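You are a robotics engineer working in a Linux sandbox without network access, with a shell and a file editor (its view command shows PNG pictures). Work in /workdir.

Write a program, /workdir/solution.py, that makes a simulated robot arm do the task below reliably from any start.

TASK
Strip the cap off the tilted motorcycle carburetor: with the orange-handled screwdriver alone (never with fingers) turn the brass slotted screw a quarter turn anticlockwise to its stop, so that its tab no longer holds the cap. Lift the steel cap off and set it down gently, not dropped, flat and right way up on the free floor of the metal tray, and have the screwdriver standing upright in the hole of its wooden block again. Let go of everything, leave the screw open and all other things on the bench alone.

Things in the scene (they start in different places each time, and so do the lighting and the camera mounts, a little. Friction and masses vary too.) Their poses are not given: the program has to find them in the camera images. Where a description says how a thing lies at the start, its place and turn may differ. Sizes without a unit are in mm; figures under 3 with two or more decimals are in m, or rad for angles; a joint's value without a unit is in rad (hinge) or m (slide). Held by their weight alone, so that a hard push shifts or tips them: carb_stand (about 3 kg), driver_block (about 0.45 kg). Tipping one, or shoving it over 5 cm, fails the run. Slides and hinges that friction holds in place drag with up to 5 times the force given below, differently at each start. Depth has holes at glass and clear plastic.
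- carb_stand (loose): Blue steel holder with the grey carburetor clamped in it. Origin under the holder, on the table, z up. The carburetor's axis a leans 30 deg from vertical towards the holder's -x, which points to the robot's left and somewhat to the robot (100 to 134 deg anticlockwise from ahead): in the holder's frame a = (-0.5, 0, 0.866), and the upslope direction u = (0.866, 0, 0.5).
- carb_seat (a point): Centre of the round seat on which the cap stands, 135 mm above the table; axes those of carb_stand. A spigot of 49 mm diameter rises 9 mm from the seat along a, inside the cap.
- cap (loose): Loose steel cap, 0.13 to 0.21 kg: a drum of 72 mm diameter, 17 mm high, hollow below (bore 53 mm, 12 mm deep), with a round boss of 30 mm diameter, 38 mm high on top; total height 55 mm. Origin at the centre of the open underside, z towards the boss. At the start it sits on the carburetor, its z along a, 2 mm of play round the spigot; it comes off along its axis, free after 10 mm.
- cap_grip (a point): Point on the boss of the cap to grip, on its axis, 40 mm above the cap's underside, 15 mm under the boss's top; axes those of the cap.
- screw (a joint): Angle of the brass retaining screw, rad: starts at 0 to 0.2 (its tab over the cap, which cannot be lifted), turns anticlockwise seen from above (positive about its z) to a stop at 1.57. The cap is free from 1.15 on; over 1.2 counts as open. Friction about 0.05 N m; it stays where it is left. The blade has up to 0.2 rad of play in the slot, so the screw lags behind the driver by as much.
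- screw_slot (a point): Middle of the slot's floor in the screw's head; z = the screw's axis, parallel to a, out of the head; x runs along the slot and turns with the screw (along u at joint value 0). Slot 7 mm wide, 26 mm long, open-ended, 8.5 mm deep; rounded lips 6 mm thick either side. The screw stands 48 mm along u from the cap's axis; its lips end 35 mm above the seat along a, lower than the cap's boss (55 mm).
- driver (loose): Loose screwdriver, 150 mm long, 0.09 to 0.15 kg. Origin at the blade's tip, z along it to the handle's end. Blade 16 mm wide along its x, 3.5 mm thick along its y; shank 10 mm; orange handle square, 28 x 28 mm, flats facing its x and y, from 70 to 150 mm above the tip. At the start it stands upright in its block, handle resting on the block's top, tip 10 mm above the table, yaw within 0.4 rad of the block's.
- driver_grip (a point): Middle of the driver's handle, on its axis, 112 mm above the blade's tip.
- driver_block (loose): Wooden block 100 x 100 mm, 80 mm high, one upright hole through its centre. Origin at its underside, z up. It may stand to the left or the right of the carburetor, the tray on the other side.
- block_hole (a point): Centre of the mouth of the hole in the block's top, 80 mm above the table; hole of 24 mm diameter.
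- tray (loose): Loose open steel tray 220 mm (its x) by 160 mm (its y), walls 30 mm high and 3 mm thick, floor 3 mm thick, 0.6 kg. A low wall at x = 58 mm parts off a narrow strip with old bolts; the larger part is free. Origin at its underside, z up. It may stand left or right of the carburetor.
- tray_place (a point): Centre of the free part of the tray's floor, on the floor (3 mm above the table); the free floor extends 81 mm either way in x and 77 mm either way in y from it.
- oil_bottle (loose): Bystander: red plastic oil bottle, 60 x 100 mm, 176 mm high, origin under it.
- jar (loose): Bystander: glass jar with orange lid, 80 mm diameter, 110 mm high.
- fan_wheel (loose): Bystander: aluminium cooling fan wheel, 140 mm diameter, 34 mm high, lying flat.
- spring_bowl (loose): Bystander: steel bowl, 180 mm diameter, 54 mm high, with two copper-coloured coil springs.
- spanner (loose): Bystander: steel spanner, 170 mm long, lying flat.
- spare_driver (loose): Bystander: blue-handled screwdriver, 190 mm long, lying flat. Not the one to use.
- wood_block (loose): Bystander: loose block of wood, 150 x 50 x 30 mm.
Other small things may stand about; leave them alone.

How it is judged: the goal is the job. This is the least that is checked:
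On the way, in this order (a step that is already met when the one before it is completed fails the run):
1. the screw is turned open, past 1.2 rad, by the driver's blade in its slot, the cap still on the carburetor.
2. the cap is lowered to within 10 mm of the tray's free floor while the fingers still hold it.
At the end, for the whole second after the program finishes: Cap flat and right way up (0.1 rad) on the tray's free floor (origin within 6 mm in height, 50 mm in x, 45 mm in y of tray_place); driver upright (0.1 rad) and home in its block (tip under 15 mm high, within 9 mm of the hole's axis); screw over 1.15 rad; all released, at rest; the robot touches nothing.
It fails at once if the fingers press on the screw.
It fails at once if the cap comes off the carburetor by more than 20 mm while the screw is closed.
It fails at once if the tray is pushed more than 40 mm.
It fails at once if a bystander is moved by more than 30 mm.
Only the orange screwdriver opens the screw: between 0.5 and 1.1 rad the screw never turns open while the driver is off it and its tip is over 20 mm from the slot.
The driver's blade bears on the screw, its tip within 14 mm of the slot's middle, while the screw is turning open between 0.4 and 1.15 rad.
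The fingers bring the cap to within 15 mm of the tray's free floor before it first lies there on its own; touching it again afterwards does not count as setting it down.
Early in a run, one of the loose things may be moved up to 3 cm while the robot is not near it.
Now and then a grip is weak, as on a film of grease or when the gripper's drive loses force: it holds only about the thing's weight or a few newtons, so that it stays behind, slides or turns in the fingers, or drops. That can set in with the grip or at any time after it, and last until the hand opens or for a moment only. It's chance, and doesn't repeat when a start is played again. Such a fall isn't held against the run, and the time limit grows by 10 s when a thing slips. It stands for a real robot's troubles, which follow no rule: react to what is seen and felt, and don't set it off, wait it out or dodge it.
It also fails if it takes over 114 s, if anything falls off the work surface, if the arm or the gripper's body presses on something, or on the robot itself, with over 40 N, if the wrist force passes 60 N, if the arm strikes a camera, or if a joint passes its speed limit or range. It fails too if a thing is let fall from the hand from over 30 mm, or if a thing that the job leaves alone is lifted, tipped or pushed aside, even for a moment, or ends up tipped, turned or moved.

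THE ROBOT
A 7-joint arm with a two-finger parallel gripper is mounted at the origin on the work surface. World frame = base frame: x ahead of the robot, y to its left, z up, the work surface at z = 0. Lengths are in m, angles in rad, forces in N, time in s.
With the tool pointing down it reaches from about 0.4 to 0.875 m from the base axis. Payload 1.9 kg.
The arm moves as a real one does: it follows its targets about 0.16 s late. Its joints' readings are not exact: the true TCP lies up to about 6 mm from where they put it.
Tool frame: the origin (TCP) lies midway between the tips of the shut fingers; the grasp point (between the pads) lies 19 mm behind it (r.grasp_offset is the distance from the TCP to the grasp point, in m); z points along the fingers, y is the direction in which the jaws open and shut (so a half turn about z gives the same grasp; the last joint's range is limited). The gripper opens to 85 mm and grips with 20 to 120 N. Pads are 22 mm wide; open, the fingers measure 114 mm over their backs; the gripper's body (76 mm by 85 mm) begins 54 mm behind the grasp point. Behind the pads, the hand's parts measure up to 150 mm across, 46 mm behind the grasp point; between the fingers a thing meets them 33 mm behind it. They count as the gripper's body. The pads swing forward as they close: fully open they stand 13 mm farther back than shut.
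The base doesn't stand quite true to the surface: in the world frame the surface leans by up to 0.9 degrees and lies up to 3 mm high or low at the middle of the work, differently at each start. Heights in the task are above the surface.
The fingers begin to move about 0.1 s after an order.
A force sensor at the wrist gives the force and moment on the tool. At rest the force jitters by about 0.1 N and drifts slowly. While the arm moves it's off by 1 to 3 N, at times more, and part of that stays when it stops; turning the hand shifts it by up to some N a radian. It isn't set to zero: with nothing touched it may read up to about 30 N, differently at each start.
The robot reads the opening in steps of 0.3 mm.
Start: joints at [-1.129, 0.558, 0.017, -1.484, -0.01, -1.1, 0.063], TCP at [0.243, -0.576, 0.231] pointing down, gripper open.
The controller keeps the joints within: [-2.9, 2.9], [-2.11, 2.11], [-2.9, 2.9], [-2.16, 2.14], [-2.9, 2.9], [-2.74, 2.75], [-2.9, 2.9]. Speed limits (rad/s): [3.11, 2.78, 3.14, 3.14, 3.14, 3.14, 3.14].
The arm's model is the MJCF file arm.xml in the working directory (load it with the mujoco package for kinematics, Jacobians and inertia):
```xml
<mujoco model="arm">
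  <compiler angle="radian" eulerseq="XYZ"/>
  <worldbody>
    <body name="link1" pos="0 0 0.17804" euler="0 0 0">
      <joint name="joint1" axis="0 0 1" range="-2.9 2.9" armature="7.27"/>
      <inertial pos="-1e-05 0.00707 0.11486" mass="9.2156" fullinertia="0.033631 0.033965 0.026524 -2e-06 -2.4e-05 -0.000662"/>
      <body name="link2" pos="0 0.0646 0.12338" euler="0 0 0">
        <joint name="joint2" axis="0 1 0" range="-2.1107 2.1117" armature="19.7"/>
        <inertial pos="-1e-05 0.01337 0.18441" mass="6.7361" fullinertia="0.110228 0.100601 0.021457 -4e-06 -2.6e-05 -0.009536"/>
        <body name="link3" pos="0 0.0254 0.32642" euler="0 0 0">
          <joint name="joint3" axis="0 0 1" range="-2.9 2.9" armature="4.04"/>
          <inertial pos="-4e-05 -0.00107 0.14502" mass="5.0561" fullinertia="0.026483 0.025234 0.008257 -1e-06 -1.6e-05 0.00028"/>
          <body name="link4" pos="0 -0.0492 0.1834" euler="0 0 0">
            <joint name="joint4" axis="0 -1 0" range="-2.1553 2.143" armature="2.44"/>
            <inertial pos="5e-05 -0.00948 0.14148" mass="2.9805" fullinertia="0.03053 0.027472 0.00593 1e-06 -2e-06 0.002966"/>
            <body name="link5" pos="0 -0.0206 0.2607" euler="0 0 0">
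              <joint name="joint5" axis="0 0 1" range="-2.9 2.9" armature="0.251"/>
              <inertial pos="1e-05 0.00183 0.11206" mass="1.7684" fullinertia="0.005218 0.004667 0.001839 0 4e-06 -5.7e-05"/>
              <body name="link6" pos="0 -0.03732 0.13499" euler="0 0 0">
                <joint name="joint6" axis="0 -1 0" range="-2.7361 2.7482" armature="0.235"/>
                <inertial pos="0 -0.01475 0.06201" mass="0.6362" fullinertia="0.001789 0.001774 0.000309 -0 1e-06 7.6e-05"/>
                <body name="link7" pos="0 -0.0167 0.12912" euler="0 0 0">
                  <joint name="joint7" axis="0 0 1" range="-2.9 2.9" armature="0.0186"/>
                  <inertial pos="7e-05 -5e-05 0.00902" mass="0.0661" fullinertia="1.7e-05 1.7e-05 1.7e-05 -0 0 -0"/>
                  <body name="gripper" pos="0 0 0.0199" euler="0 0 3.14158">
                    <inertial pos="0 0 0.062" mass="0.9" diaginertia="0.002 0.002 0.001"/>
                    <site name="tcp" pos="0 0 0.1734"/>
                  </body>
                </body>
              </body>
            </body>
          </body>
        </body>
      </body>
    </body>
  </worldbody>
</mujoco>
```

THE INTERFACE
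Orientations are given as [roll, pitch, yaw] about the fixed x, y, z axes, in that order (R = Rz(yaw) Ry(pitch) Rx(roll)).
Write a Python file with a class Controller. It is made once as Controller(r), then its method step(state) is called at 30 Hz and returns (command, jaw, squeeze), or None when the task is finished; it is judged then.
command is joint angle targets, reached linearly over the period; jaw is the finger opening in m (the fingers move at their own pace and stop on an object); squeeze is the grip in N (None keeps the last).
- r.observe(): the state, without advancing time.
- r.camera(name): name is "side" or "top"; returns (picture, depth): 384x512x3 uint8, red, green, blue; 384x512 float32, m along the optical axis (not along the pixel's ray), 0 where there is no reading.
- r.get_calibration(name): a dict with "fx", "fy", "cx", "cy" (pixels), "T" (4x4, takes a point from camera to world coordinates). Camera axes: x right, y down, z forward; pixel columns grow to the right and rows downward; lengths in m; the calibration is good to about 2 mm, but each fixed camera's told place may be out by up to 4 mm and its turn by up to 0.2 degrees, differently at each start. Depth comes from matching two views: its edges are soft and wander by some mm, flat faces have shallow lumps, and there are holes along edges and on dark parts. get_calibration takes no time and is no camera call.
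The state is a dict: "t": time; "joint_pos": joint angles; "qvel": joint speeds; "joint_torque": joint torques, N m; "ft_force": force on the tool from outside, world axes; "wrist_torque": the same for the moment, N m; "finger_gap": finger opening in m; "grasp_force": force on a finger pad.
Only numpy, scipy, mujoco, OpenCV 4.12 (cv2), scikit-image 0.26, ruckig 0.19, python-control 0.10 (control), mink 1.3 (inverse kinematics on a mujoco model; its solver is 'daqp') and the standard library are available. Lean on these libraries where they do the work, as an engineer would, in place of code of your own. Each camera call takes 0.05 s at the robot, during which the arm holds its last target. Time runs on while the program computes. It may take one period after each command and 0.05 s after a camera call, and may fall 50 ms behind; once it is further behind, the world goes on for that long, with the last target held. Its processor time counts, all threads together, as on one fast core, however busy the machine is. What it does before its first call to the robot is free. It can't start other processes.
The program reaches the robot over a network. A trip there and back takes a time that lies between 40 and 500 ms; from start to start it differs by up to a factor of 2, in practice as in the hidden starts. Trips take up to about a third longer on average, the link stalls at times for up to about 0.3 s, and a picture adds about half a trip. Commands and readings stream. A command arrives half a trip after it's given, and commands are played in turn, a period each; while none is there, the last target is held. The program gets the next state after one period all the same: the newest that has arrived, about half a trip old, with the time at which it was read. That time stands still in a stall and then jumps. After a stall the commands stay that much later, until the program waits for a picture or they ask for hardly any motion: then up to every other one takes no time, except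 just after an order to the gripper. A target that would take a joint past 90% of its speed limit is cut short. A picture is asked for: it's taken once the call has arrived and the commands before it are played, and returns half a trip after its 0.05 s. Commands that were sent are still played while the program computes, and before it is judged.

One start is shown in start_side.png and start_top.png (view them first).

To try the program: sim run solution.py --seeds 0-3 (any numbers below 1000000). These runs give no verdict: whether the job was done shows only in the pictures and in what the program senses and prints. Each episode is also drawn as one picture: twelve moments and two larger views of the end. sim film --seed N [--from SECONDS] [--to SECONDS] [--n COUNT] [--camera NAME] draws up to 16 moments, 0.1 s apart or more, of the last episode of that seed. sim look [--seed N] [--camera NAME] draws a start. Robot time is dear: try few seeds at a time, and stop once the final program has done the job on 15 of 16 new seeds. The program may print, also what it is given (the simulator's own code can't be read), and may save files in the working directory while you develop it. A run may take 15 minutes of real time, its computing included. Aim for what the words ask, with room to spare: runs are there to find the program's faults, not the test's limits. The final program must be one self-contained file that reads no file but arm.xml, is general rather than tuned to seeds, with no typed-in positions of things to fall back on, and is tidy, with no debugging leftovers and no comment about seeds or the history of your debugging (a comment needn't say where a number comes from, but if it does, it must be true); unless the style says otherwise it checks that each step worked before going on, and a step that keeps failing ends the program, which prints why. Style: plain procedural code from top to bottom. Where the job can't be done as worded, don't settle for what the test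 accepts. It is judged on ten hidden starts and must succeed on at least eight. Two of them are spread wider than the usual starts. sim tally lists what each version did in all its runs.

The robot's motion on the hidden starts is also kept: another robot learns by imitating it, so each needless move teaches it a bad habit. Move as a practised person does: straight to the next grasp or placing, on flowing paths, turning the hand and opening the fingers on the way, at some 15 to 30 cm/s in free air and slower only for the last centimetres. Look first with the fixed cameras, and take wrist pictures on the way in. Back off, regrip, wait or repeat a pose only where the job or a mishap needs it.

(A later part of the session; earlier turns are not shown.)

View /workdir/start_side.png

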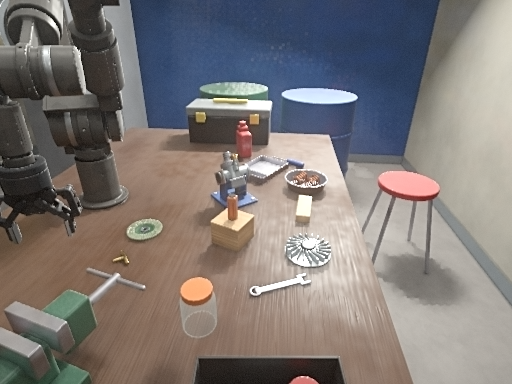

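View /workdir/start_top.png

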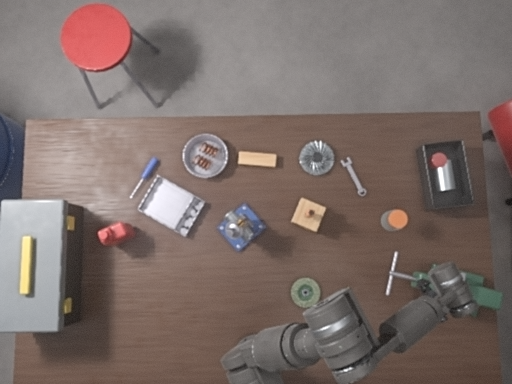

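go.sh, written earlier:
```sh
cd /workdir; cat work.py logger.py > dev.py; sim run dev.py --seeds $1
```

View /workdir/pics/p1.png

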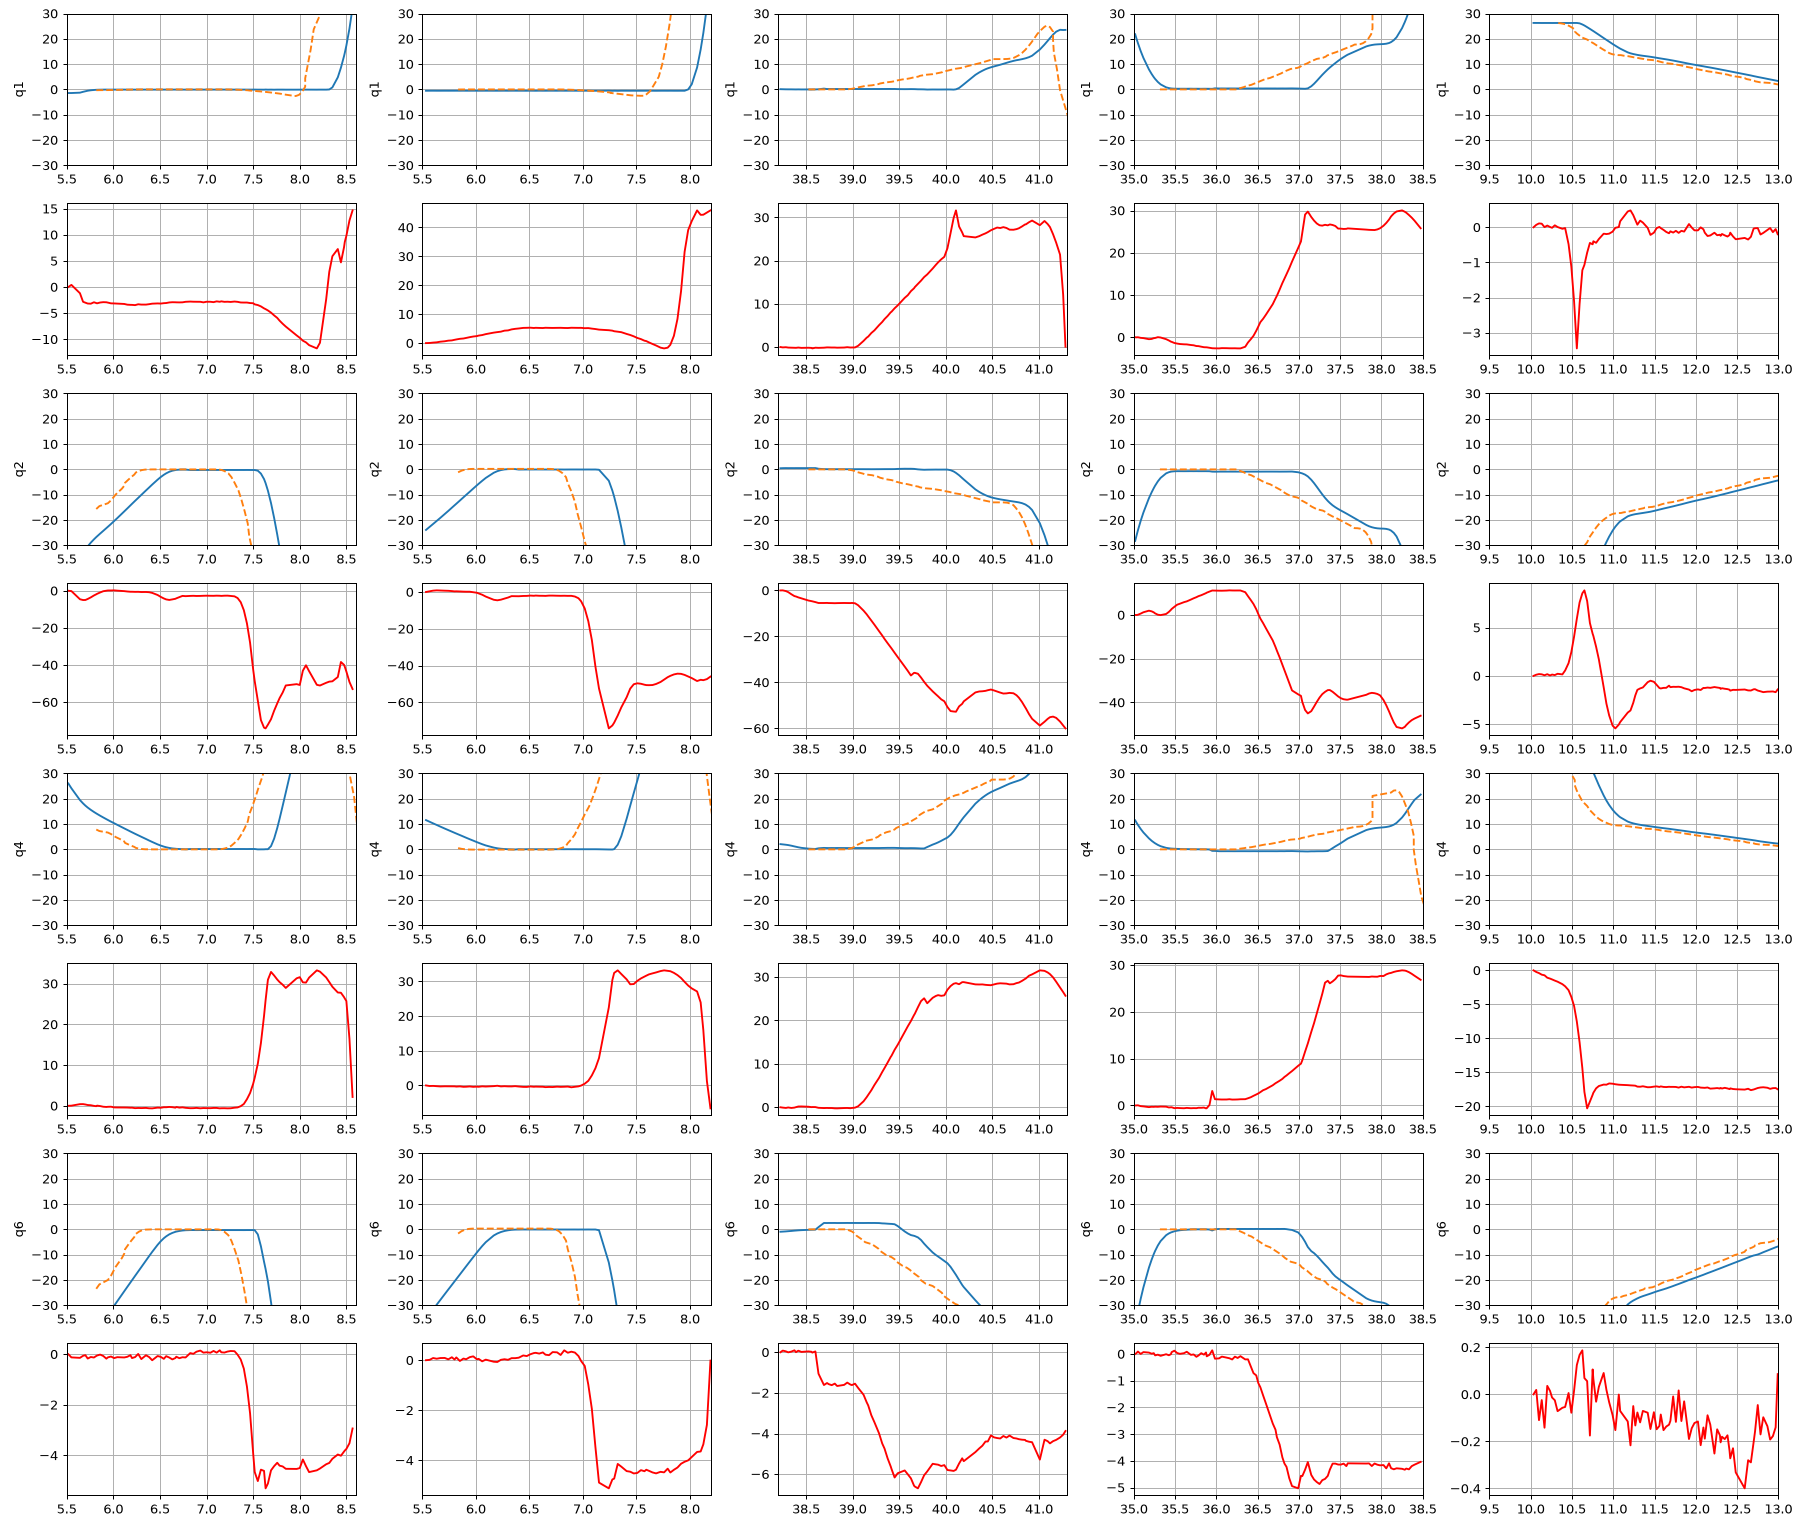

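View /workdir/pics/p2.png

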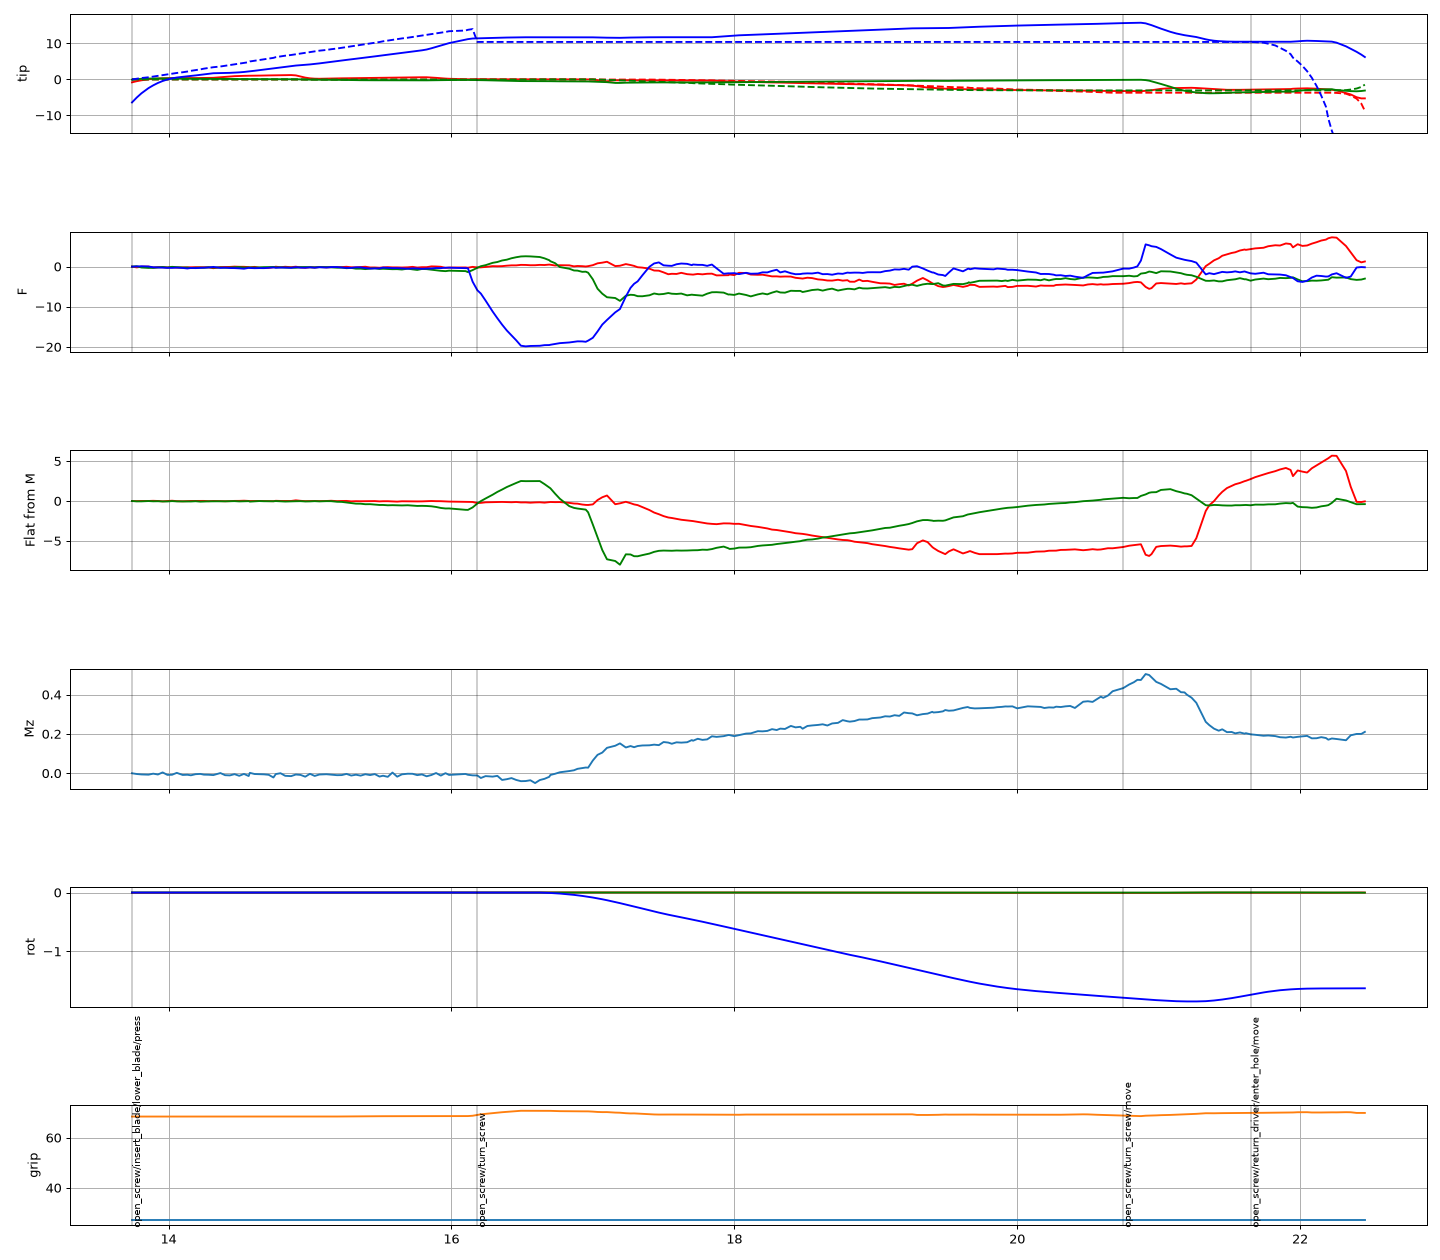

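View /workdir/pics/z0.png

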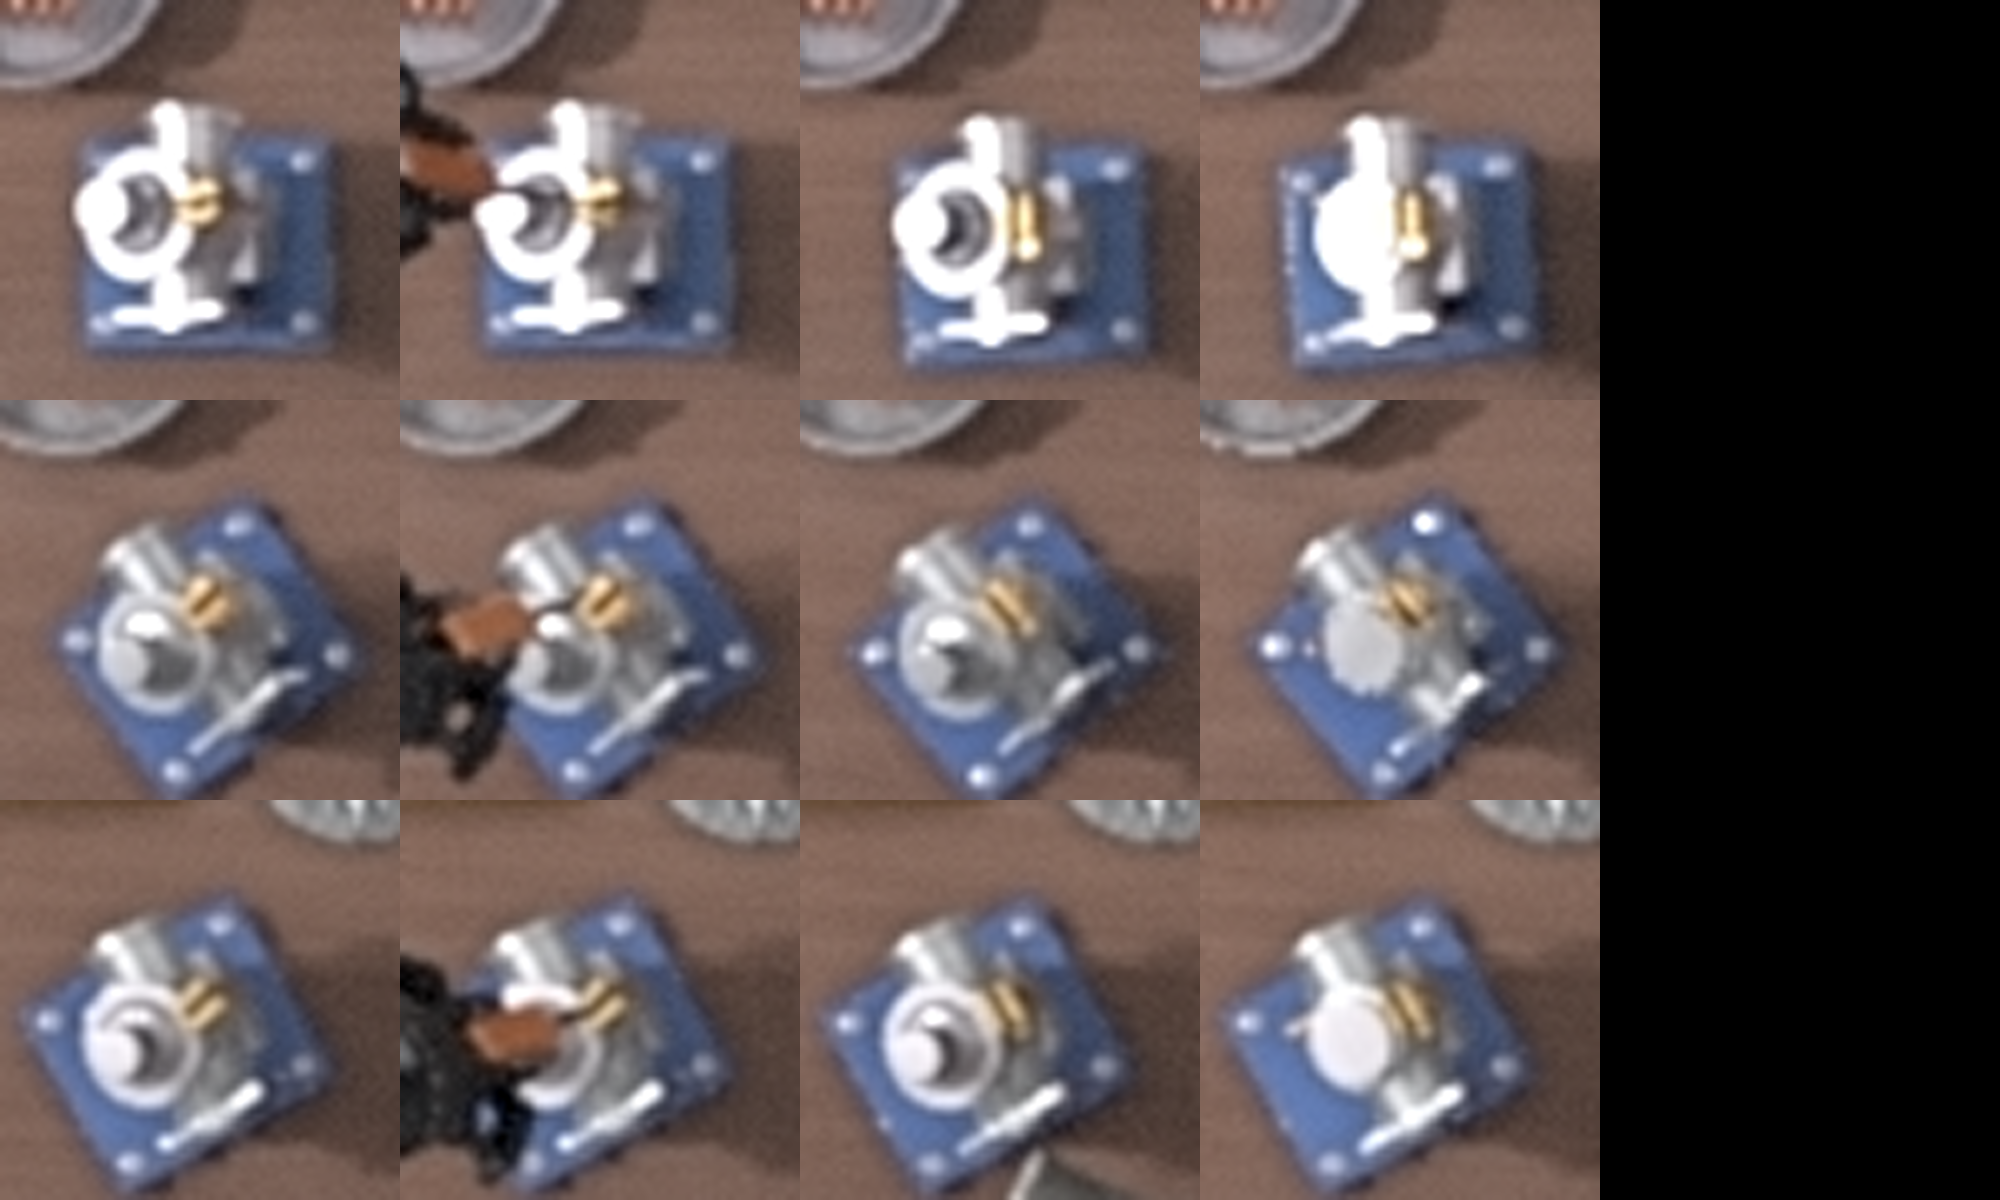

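```bash
cd /workdir; python pk.py 46842 | awk '$0~/qv *[12]\./'; cat > ed.py <<'E'
s=open('/workdir/work.py').read()
def between(a,b,new):
    global s
    i=s.index(a); j=s.index(b,i); s=s[:i]+new+s[j:]
def rep(a,b):
    global s
    assert a in s,a
    s=s.replace(a,b)
def save(): open('/workdir/work.py','w').write(s)
E
python - <<'E'
from ed import *
rep("LIGHT, FIRM = 20.0, 70.0","LIGHT, MEDIUM, FIRM = 20.0, 45.0, 70.0")
rep("FAST, NEAR, CREEP = 0.27, 0.10, 0.006","FAST, NEAR, CREEP, GENTLE = 0.27, 0.10, 0.006, 0.0025\nSTICKING = np.array([7.5, 8.5, 8.0, 13.0, 8.0, 10.0, 0.0]) / 1000  # rad a reversing joint lags before it moves")
between("        if new is not None and np.linalg.norm","\n\n\ndef upright","""        if new is not None:
            setattr(scene, name, new)
            scene.block_fresh |= shape is BLOCK""")
rep('''def aimed():''','''def take_up_friction():
    """A small lead for joints that have just reversed, so that all start together and the tool goes straight."""
    step, bot.last_q = bot.q - bot.last_q, bot.q
    bot.play = np.clip(bot.play + step, -0.0003, 0.0003)
    way = np.where(abs(bot.play) >= 0.0003, np.sign(bot.play), bot.way)
    bot.travel = np.where(way == bot.way, bot.travel + abs(step), 0.0)
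    bot.way = way
    bot.taken_up = bot.taken_up + (way - bot.taken_up) * (bot.travel > 0.3 * STICKING) * DT / 0.25
    return 0.35 * STICKING * (way - bot.taken_up)


def aimed():''')
rep("        return bot.q, bot.jaw, bot.squeeze","        return bot.q + take_up_friction(), bot.jaw, bot.squeeze")
rep("        bot.q = np.array(bot.state[\"joint_pos\"])\n","        bot.q = bot.last_q = np.array(bot.state[\"joint_pos\"])\n        bot.play = bot.way = bot.travel = bot.taken_up = np.zeros(7)\n")
rep("def press(direction, distance, limit=4.0, yielding=False):","def press(direction, distance, speed=CREEP, limit=3.0, yielding=False):")
rep("    start = aimed()\n    while (aimed() - start) @ direction < distance:","    start = aimed()\n    while (reached() - start) @ direction < distance and (aimed() - start) @ direction < distance + 0.008:")
rep("direction * CREEP * DT + yielding","direction * speed * DT + yielding")
between("def grip(width)","def release",'''def grip(width, squeeze):
    """Shut the fingers; true once they bear firmly on something of this width."""
    bot.jaw, bot.squeeze = 0.0, squeeze
    for _ in range(45):
        yield
        if not weak():
            break
    bot.gripping, bot.slipped = True, weak()
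    print('gap', bot.state['finger_gap'])  #DBG
    return holds(width) and not weak()


''')
rep("min(opening - 0.002, 0.04)","0.037")
rep('''    return bot.state["grasp_force"] < 0.7 * LIGHT or bot.state["grasp_force"] < 0.5 * bot.squeeze''','''    return bot.state["grasp_force"] < 0.8 * bot.squeeze''')
rep("grip(HANDLE_WIDTH)","grip(HANDLE_WIDTH, FIRM)")
rep("bot.jaw, bot.squeeze = 0.07, LIGHT","bot.jaw, bot.squeeze = 0.064, LIGHT")
rep("0.038, 0.07])","0.038, 0.064])")
between("    rise = [(bot.pos","    yield from wait(0.15)",'''    over, legs = home + 0.085 * up, []
    if scene.pick and (aimed() - home) @ up < 0.05:
        legs = [(aimed() - 0.075 * bot.rot[:, 2], bot.rot, 0.2)]
    elif passes_carb(aimed(), over):
        over_high = over + 0.05 * up
        legs = [(over_high, rot, FAST)]
    yield from move(*legs, (over, rot, FAST))
'''.replace("        over_high = over + 0.05 * up\n        legs = [(over_high,","        legs = [(over + 0.05 * up,"))
rep("# ---------------------------------------------------------------- arm",'''def passes_carb(start, end):
    """Whether a hand going straight from start to end would come over the carburetor."""
    line = np.linspace(start[:2], end[:2], 30)
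    return np.linalg.norm(line - scene.stand[:2], axis=1).min() < 0.16


# ---------------------------------------------------------------- arm''')
between("    if np.linalg.norm(moved) > 0.009","    # Seeing hand","""    if np.linalg.norm(moved) > 0.009 and not scene.pick:
        scene.block[:2] += moved
""")
rep("    print('c1'","    if not scene.pick:\n        scene.block_offset = scene.block[:2] - home[:2]\n    print('c1'")
rep("scene.side_offset = scene.handle_seen - scene.block[:2] if hand is None","scene.side_offset = handle - scene.block[:2] if hand is None")
rep("scene.pick = SimpleNamespace(home=home, rot=rot, block=scene.block[:2].copy())","scene.pick, scene.block_fresh = SimpleNamespace(home=home, rot=rot), False")
rep("scene.pick, scene.block_sure = None, True","scene.pick, scene.block_fresh = None, False")
rep("""    yield from settle()
    if bot.slipped:
        raise Mishap("the grip on the driver gave way")""","""    if bot.slipped:
        raise Mishap("the grip on the driver gave way")
    yield from wait(0.2)""")
rep("press(-axis, 0.013 + depth, yielding=True)","press(-axis, 0.013 + depth, limit=4.0, yielding=True)")
rep("lower_blade(goal, rot, -floor - 0.003)","lower_blade(goal, rot, -floor - 0.006)")
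rep("press(way, 0.007, limit=2.5)","press(way, 0.005, limit=2.5)")
rep("contact = yield from press(-axis, 0.008, yielding=True)","contact = yield from press(-axis, 0.010, yielding=True)")
rep("def turn_screw(contact):","def turn_screw():")
rep("    command(aimed() + 0.001 * axis, start)\n","")
rep("loaded, centre = twisting(), reached()","loaded = twisting()")
between("    # The slot has now held","\n\n\ndef enter_hole",'''    scene.screw = SCREW_STOP
    if weak() and not empty():
        # The driver stands in the slot and leans on the lower pad, so it can be gripped afresh here.
        yield from release(0.04)
        yield from grip(HANDLE_WIDTH, FIRM)
        bot.slipped = True''')
rep("""            yield from turn_screw(contact)
""","""            scene.offset = slot_pose()[0] - contact
            yield from turn_screw()
""")
between("    yield from settle()\n    follow_things","def open_screw",'''    follow_things(look("top"))
    home = on_table(scene.block[:2] - scene.block_offset, TIP_AT_HOME) if scene.block_fresh else scene.pick.home
    print('home vs pick', np.round((home - scene.pick.home) @ rot * 1000, 1))  #DBG
    mouth = home + (BLOCK.height - TIP_AT_HOME) * up
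    x, y = rot[:, 0] * np.sign(rot[:2, 0] @ home[:2]), rot[:, 1]
    steps = [0 * x, -0.006 * x, 0.006 * x, 0.008 * y, -0.008 * y, -0.012 * x, 0.012 * x]
    above, below, measured = 0.003, 0.004, False
    while steps:
        if bot.slipped and not measured:
            yield from move((home + 0.18 * up, rot, 0.2))
            yield from settle()
            seen = None if empty() else driver_in_hand(look("side"), aimed() + np.r_[scene.side_offset, 0.0], rot)
            if seen is not None:
                bot.tool, rot = bot.tool + seen[0], turn(y, -seen[1]) @ rot
                steps = [0 * x] + [step for step in steps if step.any()]
            above, below, measured = 0.011, 0.011, True
        goal = mouth + steps.pop(0)
        if not weak():
            bot.squeeze = LIGHT  # should the blade meet wood, the handle slides before the force grows
        yield from move((goal + (above + 0.006) * up, rot, NEAR), (goal + above * up, rot, 0.03))
        tare()
        contact = yield from press(-up, above + below, 0.005, yielding=True)
        print('hole', None if contact is None else np.round((contact - mouth) * 1000, 1), np.round(side_force(), 1))  #DBG
        if empty():
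            return None
        if contact is None:
            return home + across(aimed() - home, up), rot
        height = (contact - mouth) @ up
        above, below, bot.slipped = height + 0.003, 0.003 - height, True
        yield from move((aimed() + 0.008 * up, rot, 0.03))
    raise Stop("the blade does not find the hole in the block")


def return_driver():
    """Put the driver back in its block, however it now sits in the hand."""
    up, pose, contact = scene.up, (scene.pick.home, scene.pick.rot), None
    if empty():
        pose = None
    elif np.linalg.norm(across(aimed() - pose[0], up)) > 0.01 or (aimed() - pose[0]) @ up > 0.06:
        pose = yield from enter_hole()
    if pose is not None:
        home, rot = pose
        doubt, speed = (0.014, 0.005) if bot.slipped else (0.002, GENTLE)
        if (aimed() - home) @ up > doubt + 0.006:
            yield from move((home + (doubt + 0.005) * up, rot, NEAR), (home + doubt * up, rot, 0.02), unless=empty)
            tare()
        if not empty() and not weak():
            contact = yield from press(-up, doubt + 0.01, speed)
        print('home', None if contact is None else np.round((contact - home) * 1000, 1))  #DBG
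    yield from release(0.06)
    if bot.slipped or contact is None:
        yield from move((aimed() - 0.075 * bot.rot[:, 2], bot.rot, 0.2))
        yield from wait(0.2)
        if standing_handle(look("side"), scene.block[:2]) is None:
            raise Stop("the driver has fallen")


''')
between("def pick_cap","def move_cap",'''def pick_cap():
    """Grip the boss and draw the cap off its spigot."""
    bot.tool = np.array([0.0, 0.0, CAP_GRIP - bot.r.grasp_offset])
    seat, axis, upslope = carb_frame()
    seat = seat - scene.offset
    rot = nearest_grasp(seat, axis, upslope)
    legs, bot.jaw = [], 0.055
    if np.linalg.norm(across(aimed() - seat, axis)) > 0.02:
        over = seat + 0.075 * axis
        lifted = aimed() + scene.up * max((over - aimed()) @ scene.up, 0.0)
        legs = [(lifted, bot.rot, 0.2), (over + 0.015 * axis, rot, FAST), (seat + 0.02 * axis, rot, 0.15)]
    yield from move(*legs, (seat, rot, 0.06))
    yield from wait(0.1)
    tare()
    if not (yield from grip(BOSS_WIDTH, MEDIUM)):
        raise Mishap("no firm grip on the cap")
    print('cap force', np.round(force() @ rot, 1))  #DBG
    # Drawn a little downslope, the cap's rim clears the screw's head.
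    way = axis - 0.15 * upslope
    while (reached() - seat) @ axis < 0.007:
        if bot.slipped or force() @ axis < -10:
            yield from move((seat, rot, 0.02))
            raise Mishap("the grip on the cap gave way" if bot.slipped else "the cap does not come off")
        if bot.fresh:
            command(aimed() + way * 0.012 * DT, rot)
        yield


def place_cap():
    up, (_, axis, upslope) = scene.up, carb_frame()
    place = on_table(placed(scene.tray, [TRAY_PLACE_X, 0.0]), TRAY_FLOOR) - across(scene.offset, up)
    level = hand_rot(up, bot.rot[:, 0])
    clear = aimed() + 0.035 * axis - 0.005 * upslope
    if across(place - clear, up) @ upslope > 0:  # the way leads over the screw
        clear = clear + 0.045 * up
    over = place + up * ((clear - place) @ up - 0.02)
    yield from move((clear, bot.rot, 0.15), (over, level, FAST), (place + 0.012 * up, level, 0.2),
                    (place + 0.005 * up, level, 0.02), unless=lambda: bot.slipped)
    doubt, speed, limit = 0.005, GENTLE, 2.5
    if bot.slipped:
        # The cap may hang lower or askew; pressed down in a light grip it rights itself.
        height = (aimed() - place) @ up
        doubt, speed = min(height, 0.035), 0.005
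        yield from move((place + height * up, level, 0.2), (place + doubt * up, level, 0.15), unless=empty)
        yield from settle()
        if not weak():
            bot.squeeze, limit = LIGHT, 8.0
    tare()
    contact = None if empty() else (yield from press(-up, doubt + 0.012, speed, limit))
    print('tray', None if contact is None else np.round((contact - place) * 1000, 1), bot.state['finger_gap'])  #DBG
    if empty():
        raise Stop("the cap has fallen")
    yield from release(0.055)
    yield from move((aimed() + 0.08 * up, level, 0.2))


''')
between("    old = scene.offset  #DBG","    yield from move_cap()","")
save()
E
sh go.sh 4-6
```

```text
      6.3  2.6 F 18.6 qv 2.45 open_screw/carry_to_screw/move
seed 4: ran (45.23 s, 0.36 s of it while the program computed)
  peaks (forces smoothed over 0.04 s; joint_speed as a share of its limit): {'wrist_N': 20.11, 'joint_speed': 0.45}
  printed:
    log data/run_62448.pk
    [ 0.602  0.064 -1.548] [0.456 0.412 0.503] [ 0.469 -0.232 -2.883]
    handle moved [2.3 3.1] hand [ 0.2 -7. ]
    c1 [ -3.  -10.9]
    gap 0.027248
    blob 50 599
    stand [-0.2 -0.3 -4. ]
    block None
    tray [ 0.2  0.  -0.6]
    shift [-4.7 -1.6  0. ]
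    contact [ 0.6 -0.1 -1.5] [-0.3 -0.7 -0. ]
    turn 1.87 1.79 drag 0.22 0.45 0.16
    stand [-9.3 -9.4 36.7]
    block [ 0.  -0.1 -7.9]
    tray [ 0.2  0.1 -0.7]
    home vs pick [0.1 0.1 0. ]
    hole None [ 0. -0. -0.]
    home [ 2.2 -2.9  0.2]
    gap 0.028034000000000003
    cap force [-1.3 -1.6 -7.2]
    tray [-1.9 -4.3  1. ] 0.028034000000000003
seed 5: ran (70.32 s, 0.48 s of it while the program computed)
  peaks (forces smoothed over 0.04 s; joint_speed as a share of its limit): {'wrist_N': 27.92, 'joint_speed': 0.42}
  printed:
    log data/run_86924.pk
    [ 0.62   0.115 -1.024] [ 0.503 -0.276 -0.429] [ 0.367  0.423 -2.154]
    handle moved [-0.2 -0.9] hand [-1.6 -6.3]
    c1 [-2.5  2. ]
    gap 0.027248
    blob 68 717
    stand [-0.2 -0.4  6.9]
    block [-0.4 -0.1 -0.8]
    tray [ -0.6  -0.1 -11.2]
    shift [ 4.1 -3.6  0. ]
    contact [-3.  -2.3 -0.3] [-0.5 -2.1 -0. ]
    turn 2.12 2.02 drag -0.23 -0.65 -0.66
    the screw did not follow the blade to its stop
    stand [ 0.9  1.6 40.9]
    block None
    tray [ 0.4  0.  10.9]
    home vs pick [-0.2  0.4  0. ]
    hole None [ 0. -0. -0.]
    home [1.5 2.6 0.3]
    handle moved [-0.2 -0.6] hand [-0.1 -6.1]
    c1 [-1.4  1.6]
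    gap 0.027248
    WEAK 37.15 25.683345794677734
    the grip on the driver gave way
    home None
    handle moved [1.5 0.4] hand [ 4.9 -7.9]
    c1 [ 1.8 -1.1]
    gap 0.027248
    WEAK 43.75 39.053805470466614
    the grip on the driver gave way
    home None
    handle moved [ 3.1 -3.3] hand [ 2.3 -6.9]
    c1 [-2.3  3.6]
    gap 0.027248
    blob 72 756
    stand [-0.3 -0.5  4.5]
    block [-0.   0.1  0.4]
    tray [ -0.4   0.  -10.5]
    shift [ 4.6 -2.2  0. ]
    contact [ 0.1 -0.1 -8.4] [-0.4  1.1 -0. ]
    contact [-1.2 -0.1 -8.4] [-0.6  0.9 -0. ]
    the blade lies across the slot
    stand [ 0.2  0.4 -5.1]
    block None
    tray [0.4 0.  8.2]
    home vs pick [-0.5 -1.5 -0. ]
    hole None [ 0. -0. -0.]
    home [ 0.2  0.4 -0. ]
    Stopped: the screw could not be opened
seed 6: stopped at 26.09 s: the arm or the gripper's body pressed on something with over 40 N (gripper body on driver_c2) (26.09 s, 0.37 s of it while the program computed)
  peaks (forces smoothed over 0.04 s; joint_speed as a share of its limit): {'wrist_N': 63.23, 'joint_speed': 0.7}
  printed:
    log data/run_59091.pk
    [ 0.617 -0.041 -1.173] [ 0.417 -0.217  0.289] [0.394 0.327 2.219]
    handle moved [ 1.1 -0.8] hand [-1.2  2. ]
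    c1 [-4.2 -5.4]
    gap 0.027248
    blob 48 536
    stand [-0.  -0.3 -3. ]
    block [ 0.1 -0.2  0. ]
    tray None
    shift [1.  0.9 0. ]
    contact [-3.2 -2.6 -2. ] [-0.3  0.7 -0. ]
    turn 1.96 1.87 drag 0.05 0.08 -0.08
    stand [-0.4 -4.2 44.2]
    block None
    tray [-0.   0.1 -1.4]
    home vs pick [ 0.1  0.3 -0. ]
    WEAK 23.275 15.777703821659088
    hole None [-0.3  0.5  0. ]
seed 4 drawn, picture: /workdir/pics/film_32_4.png
seed 5 drawn, picture: /workdir/pics/film_32_5.png
seed 6 drawn, picture: /workdir/pics/film_32_6.png
3 run
```

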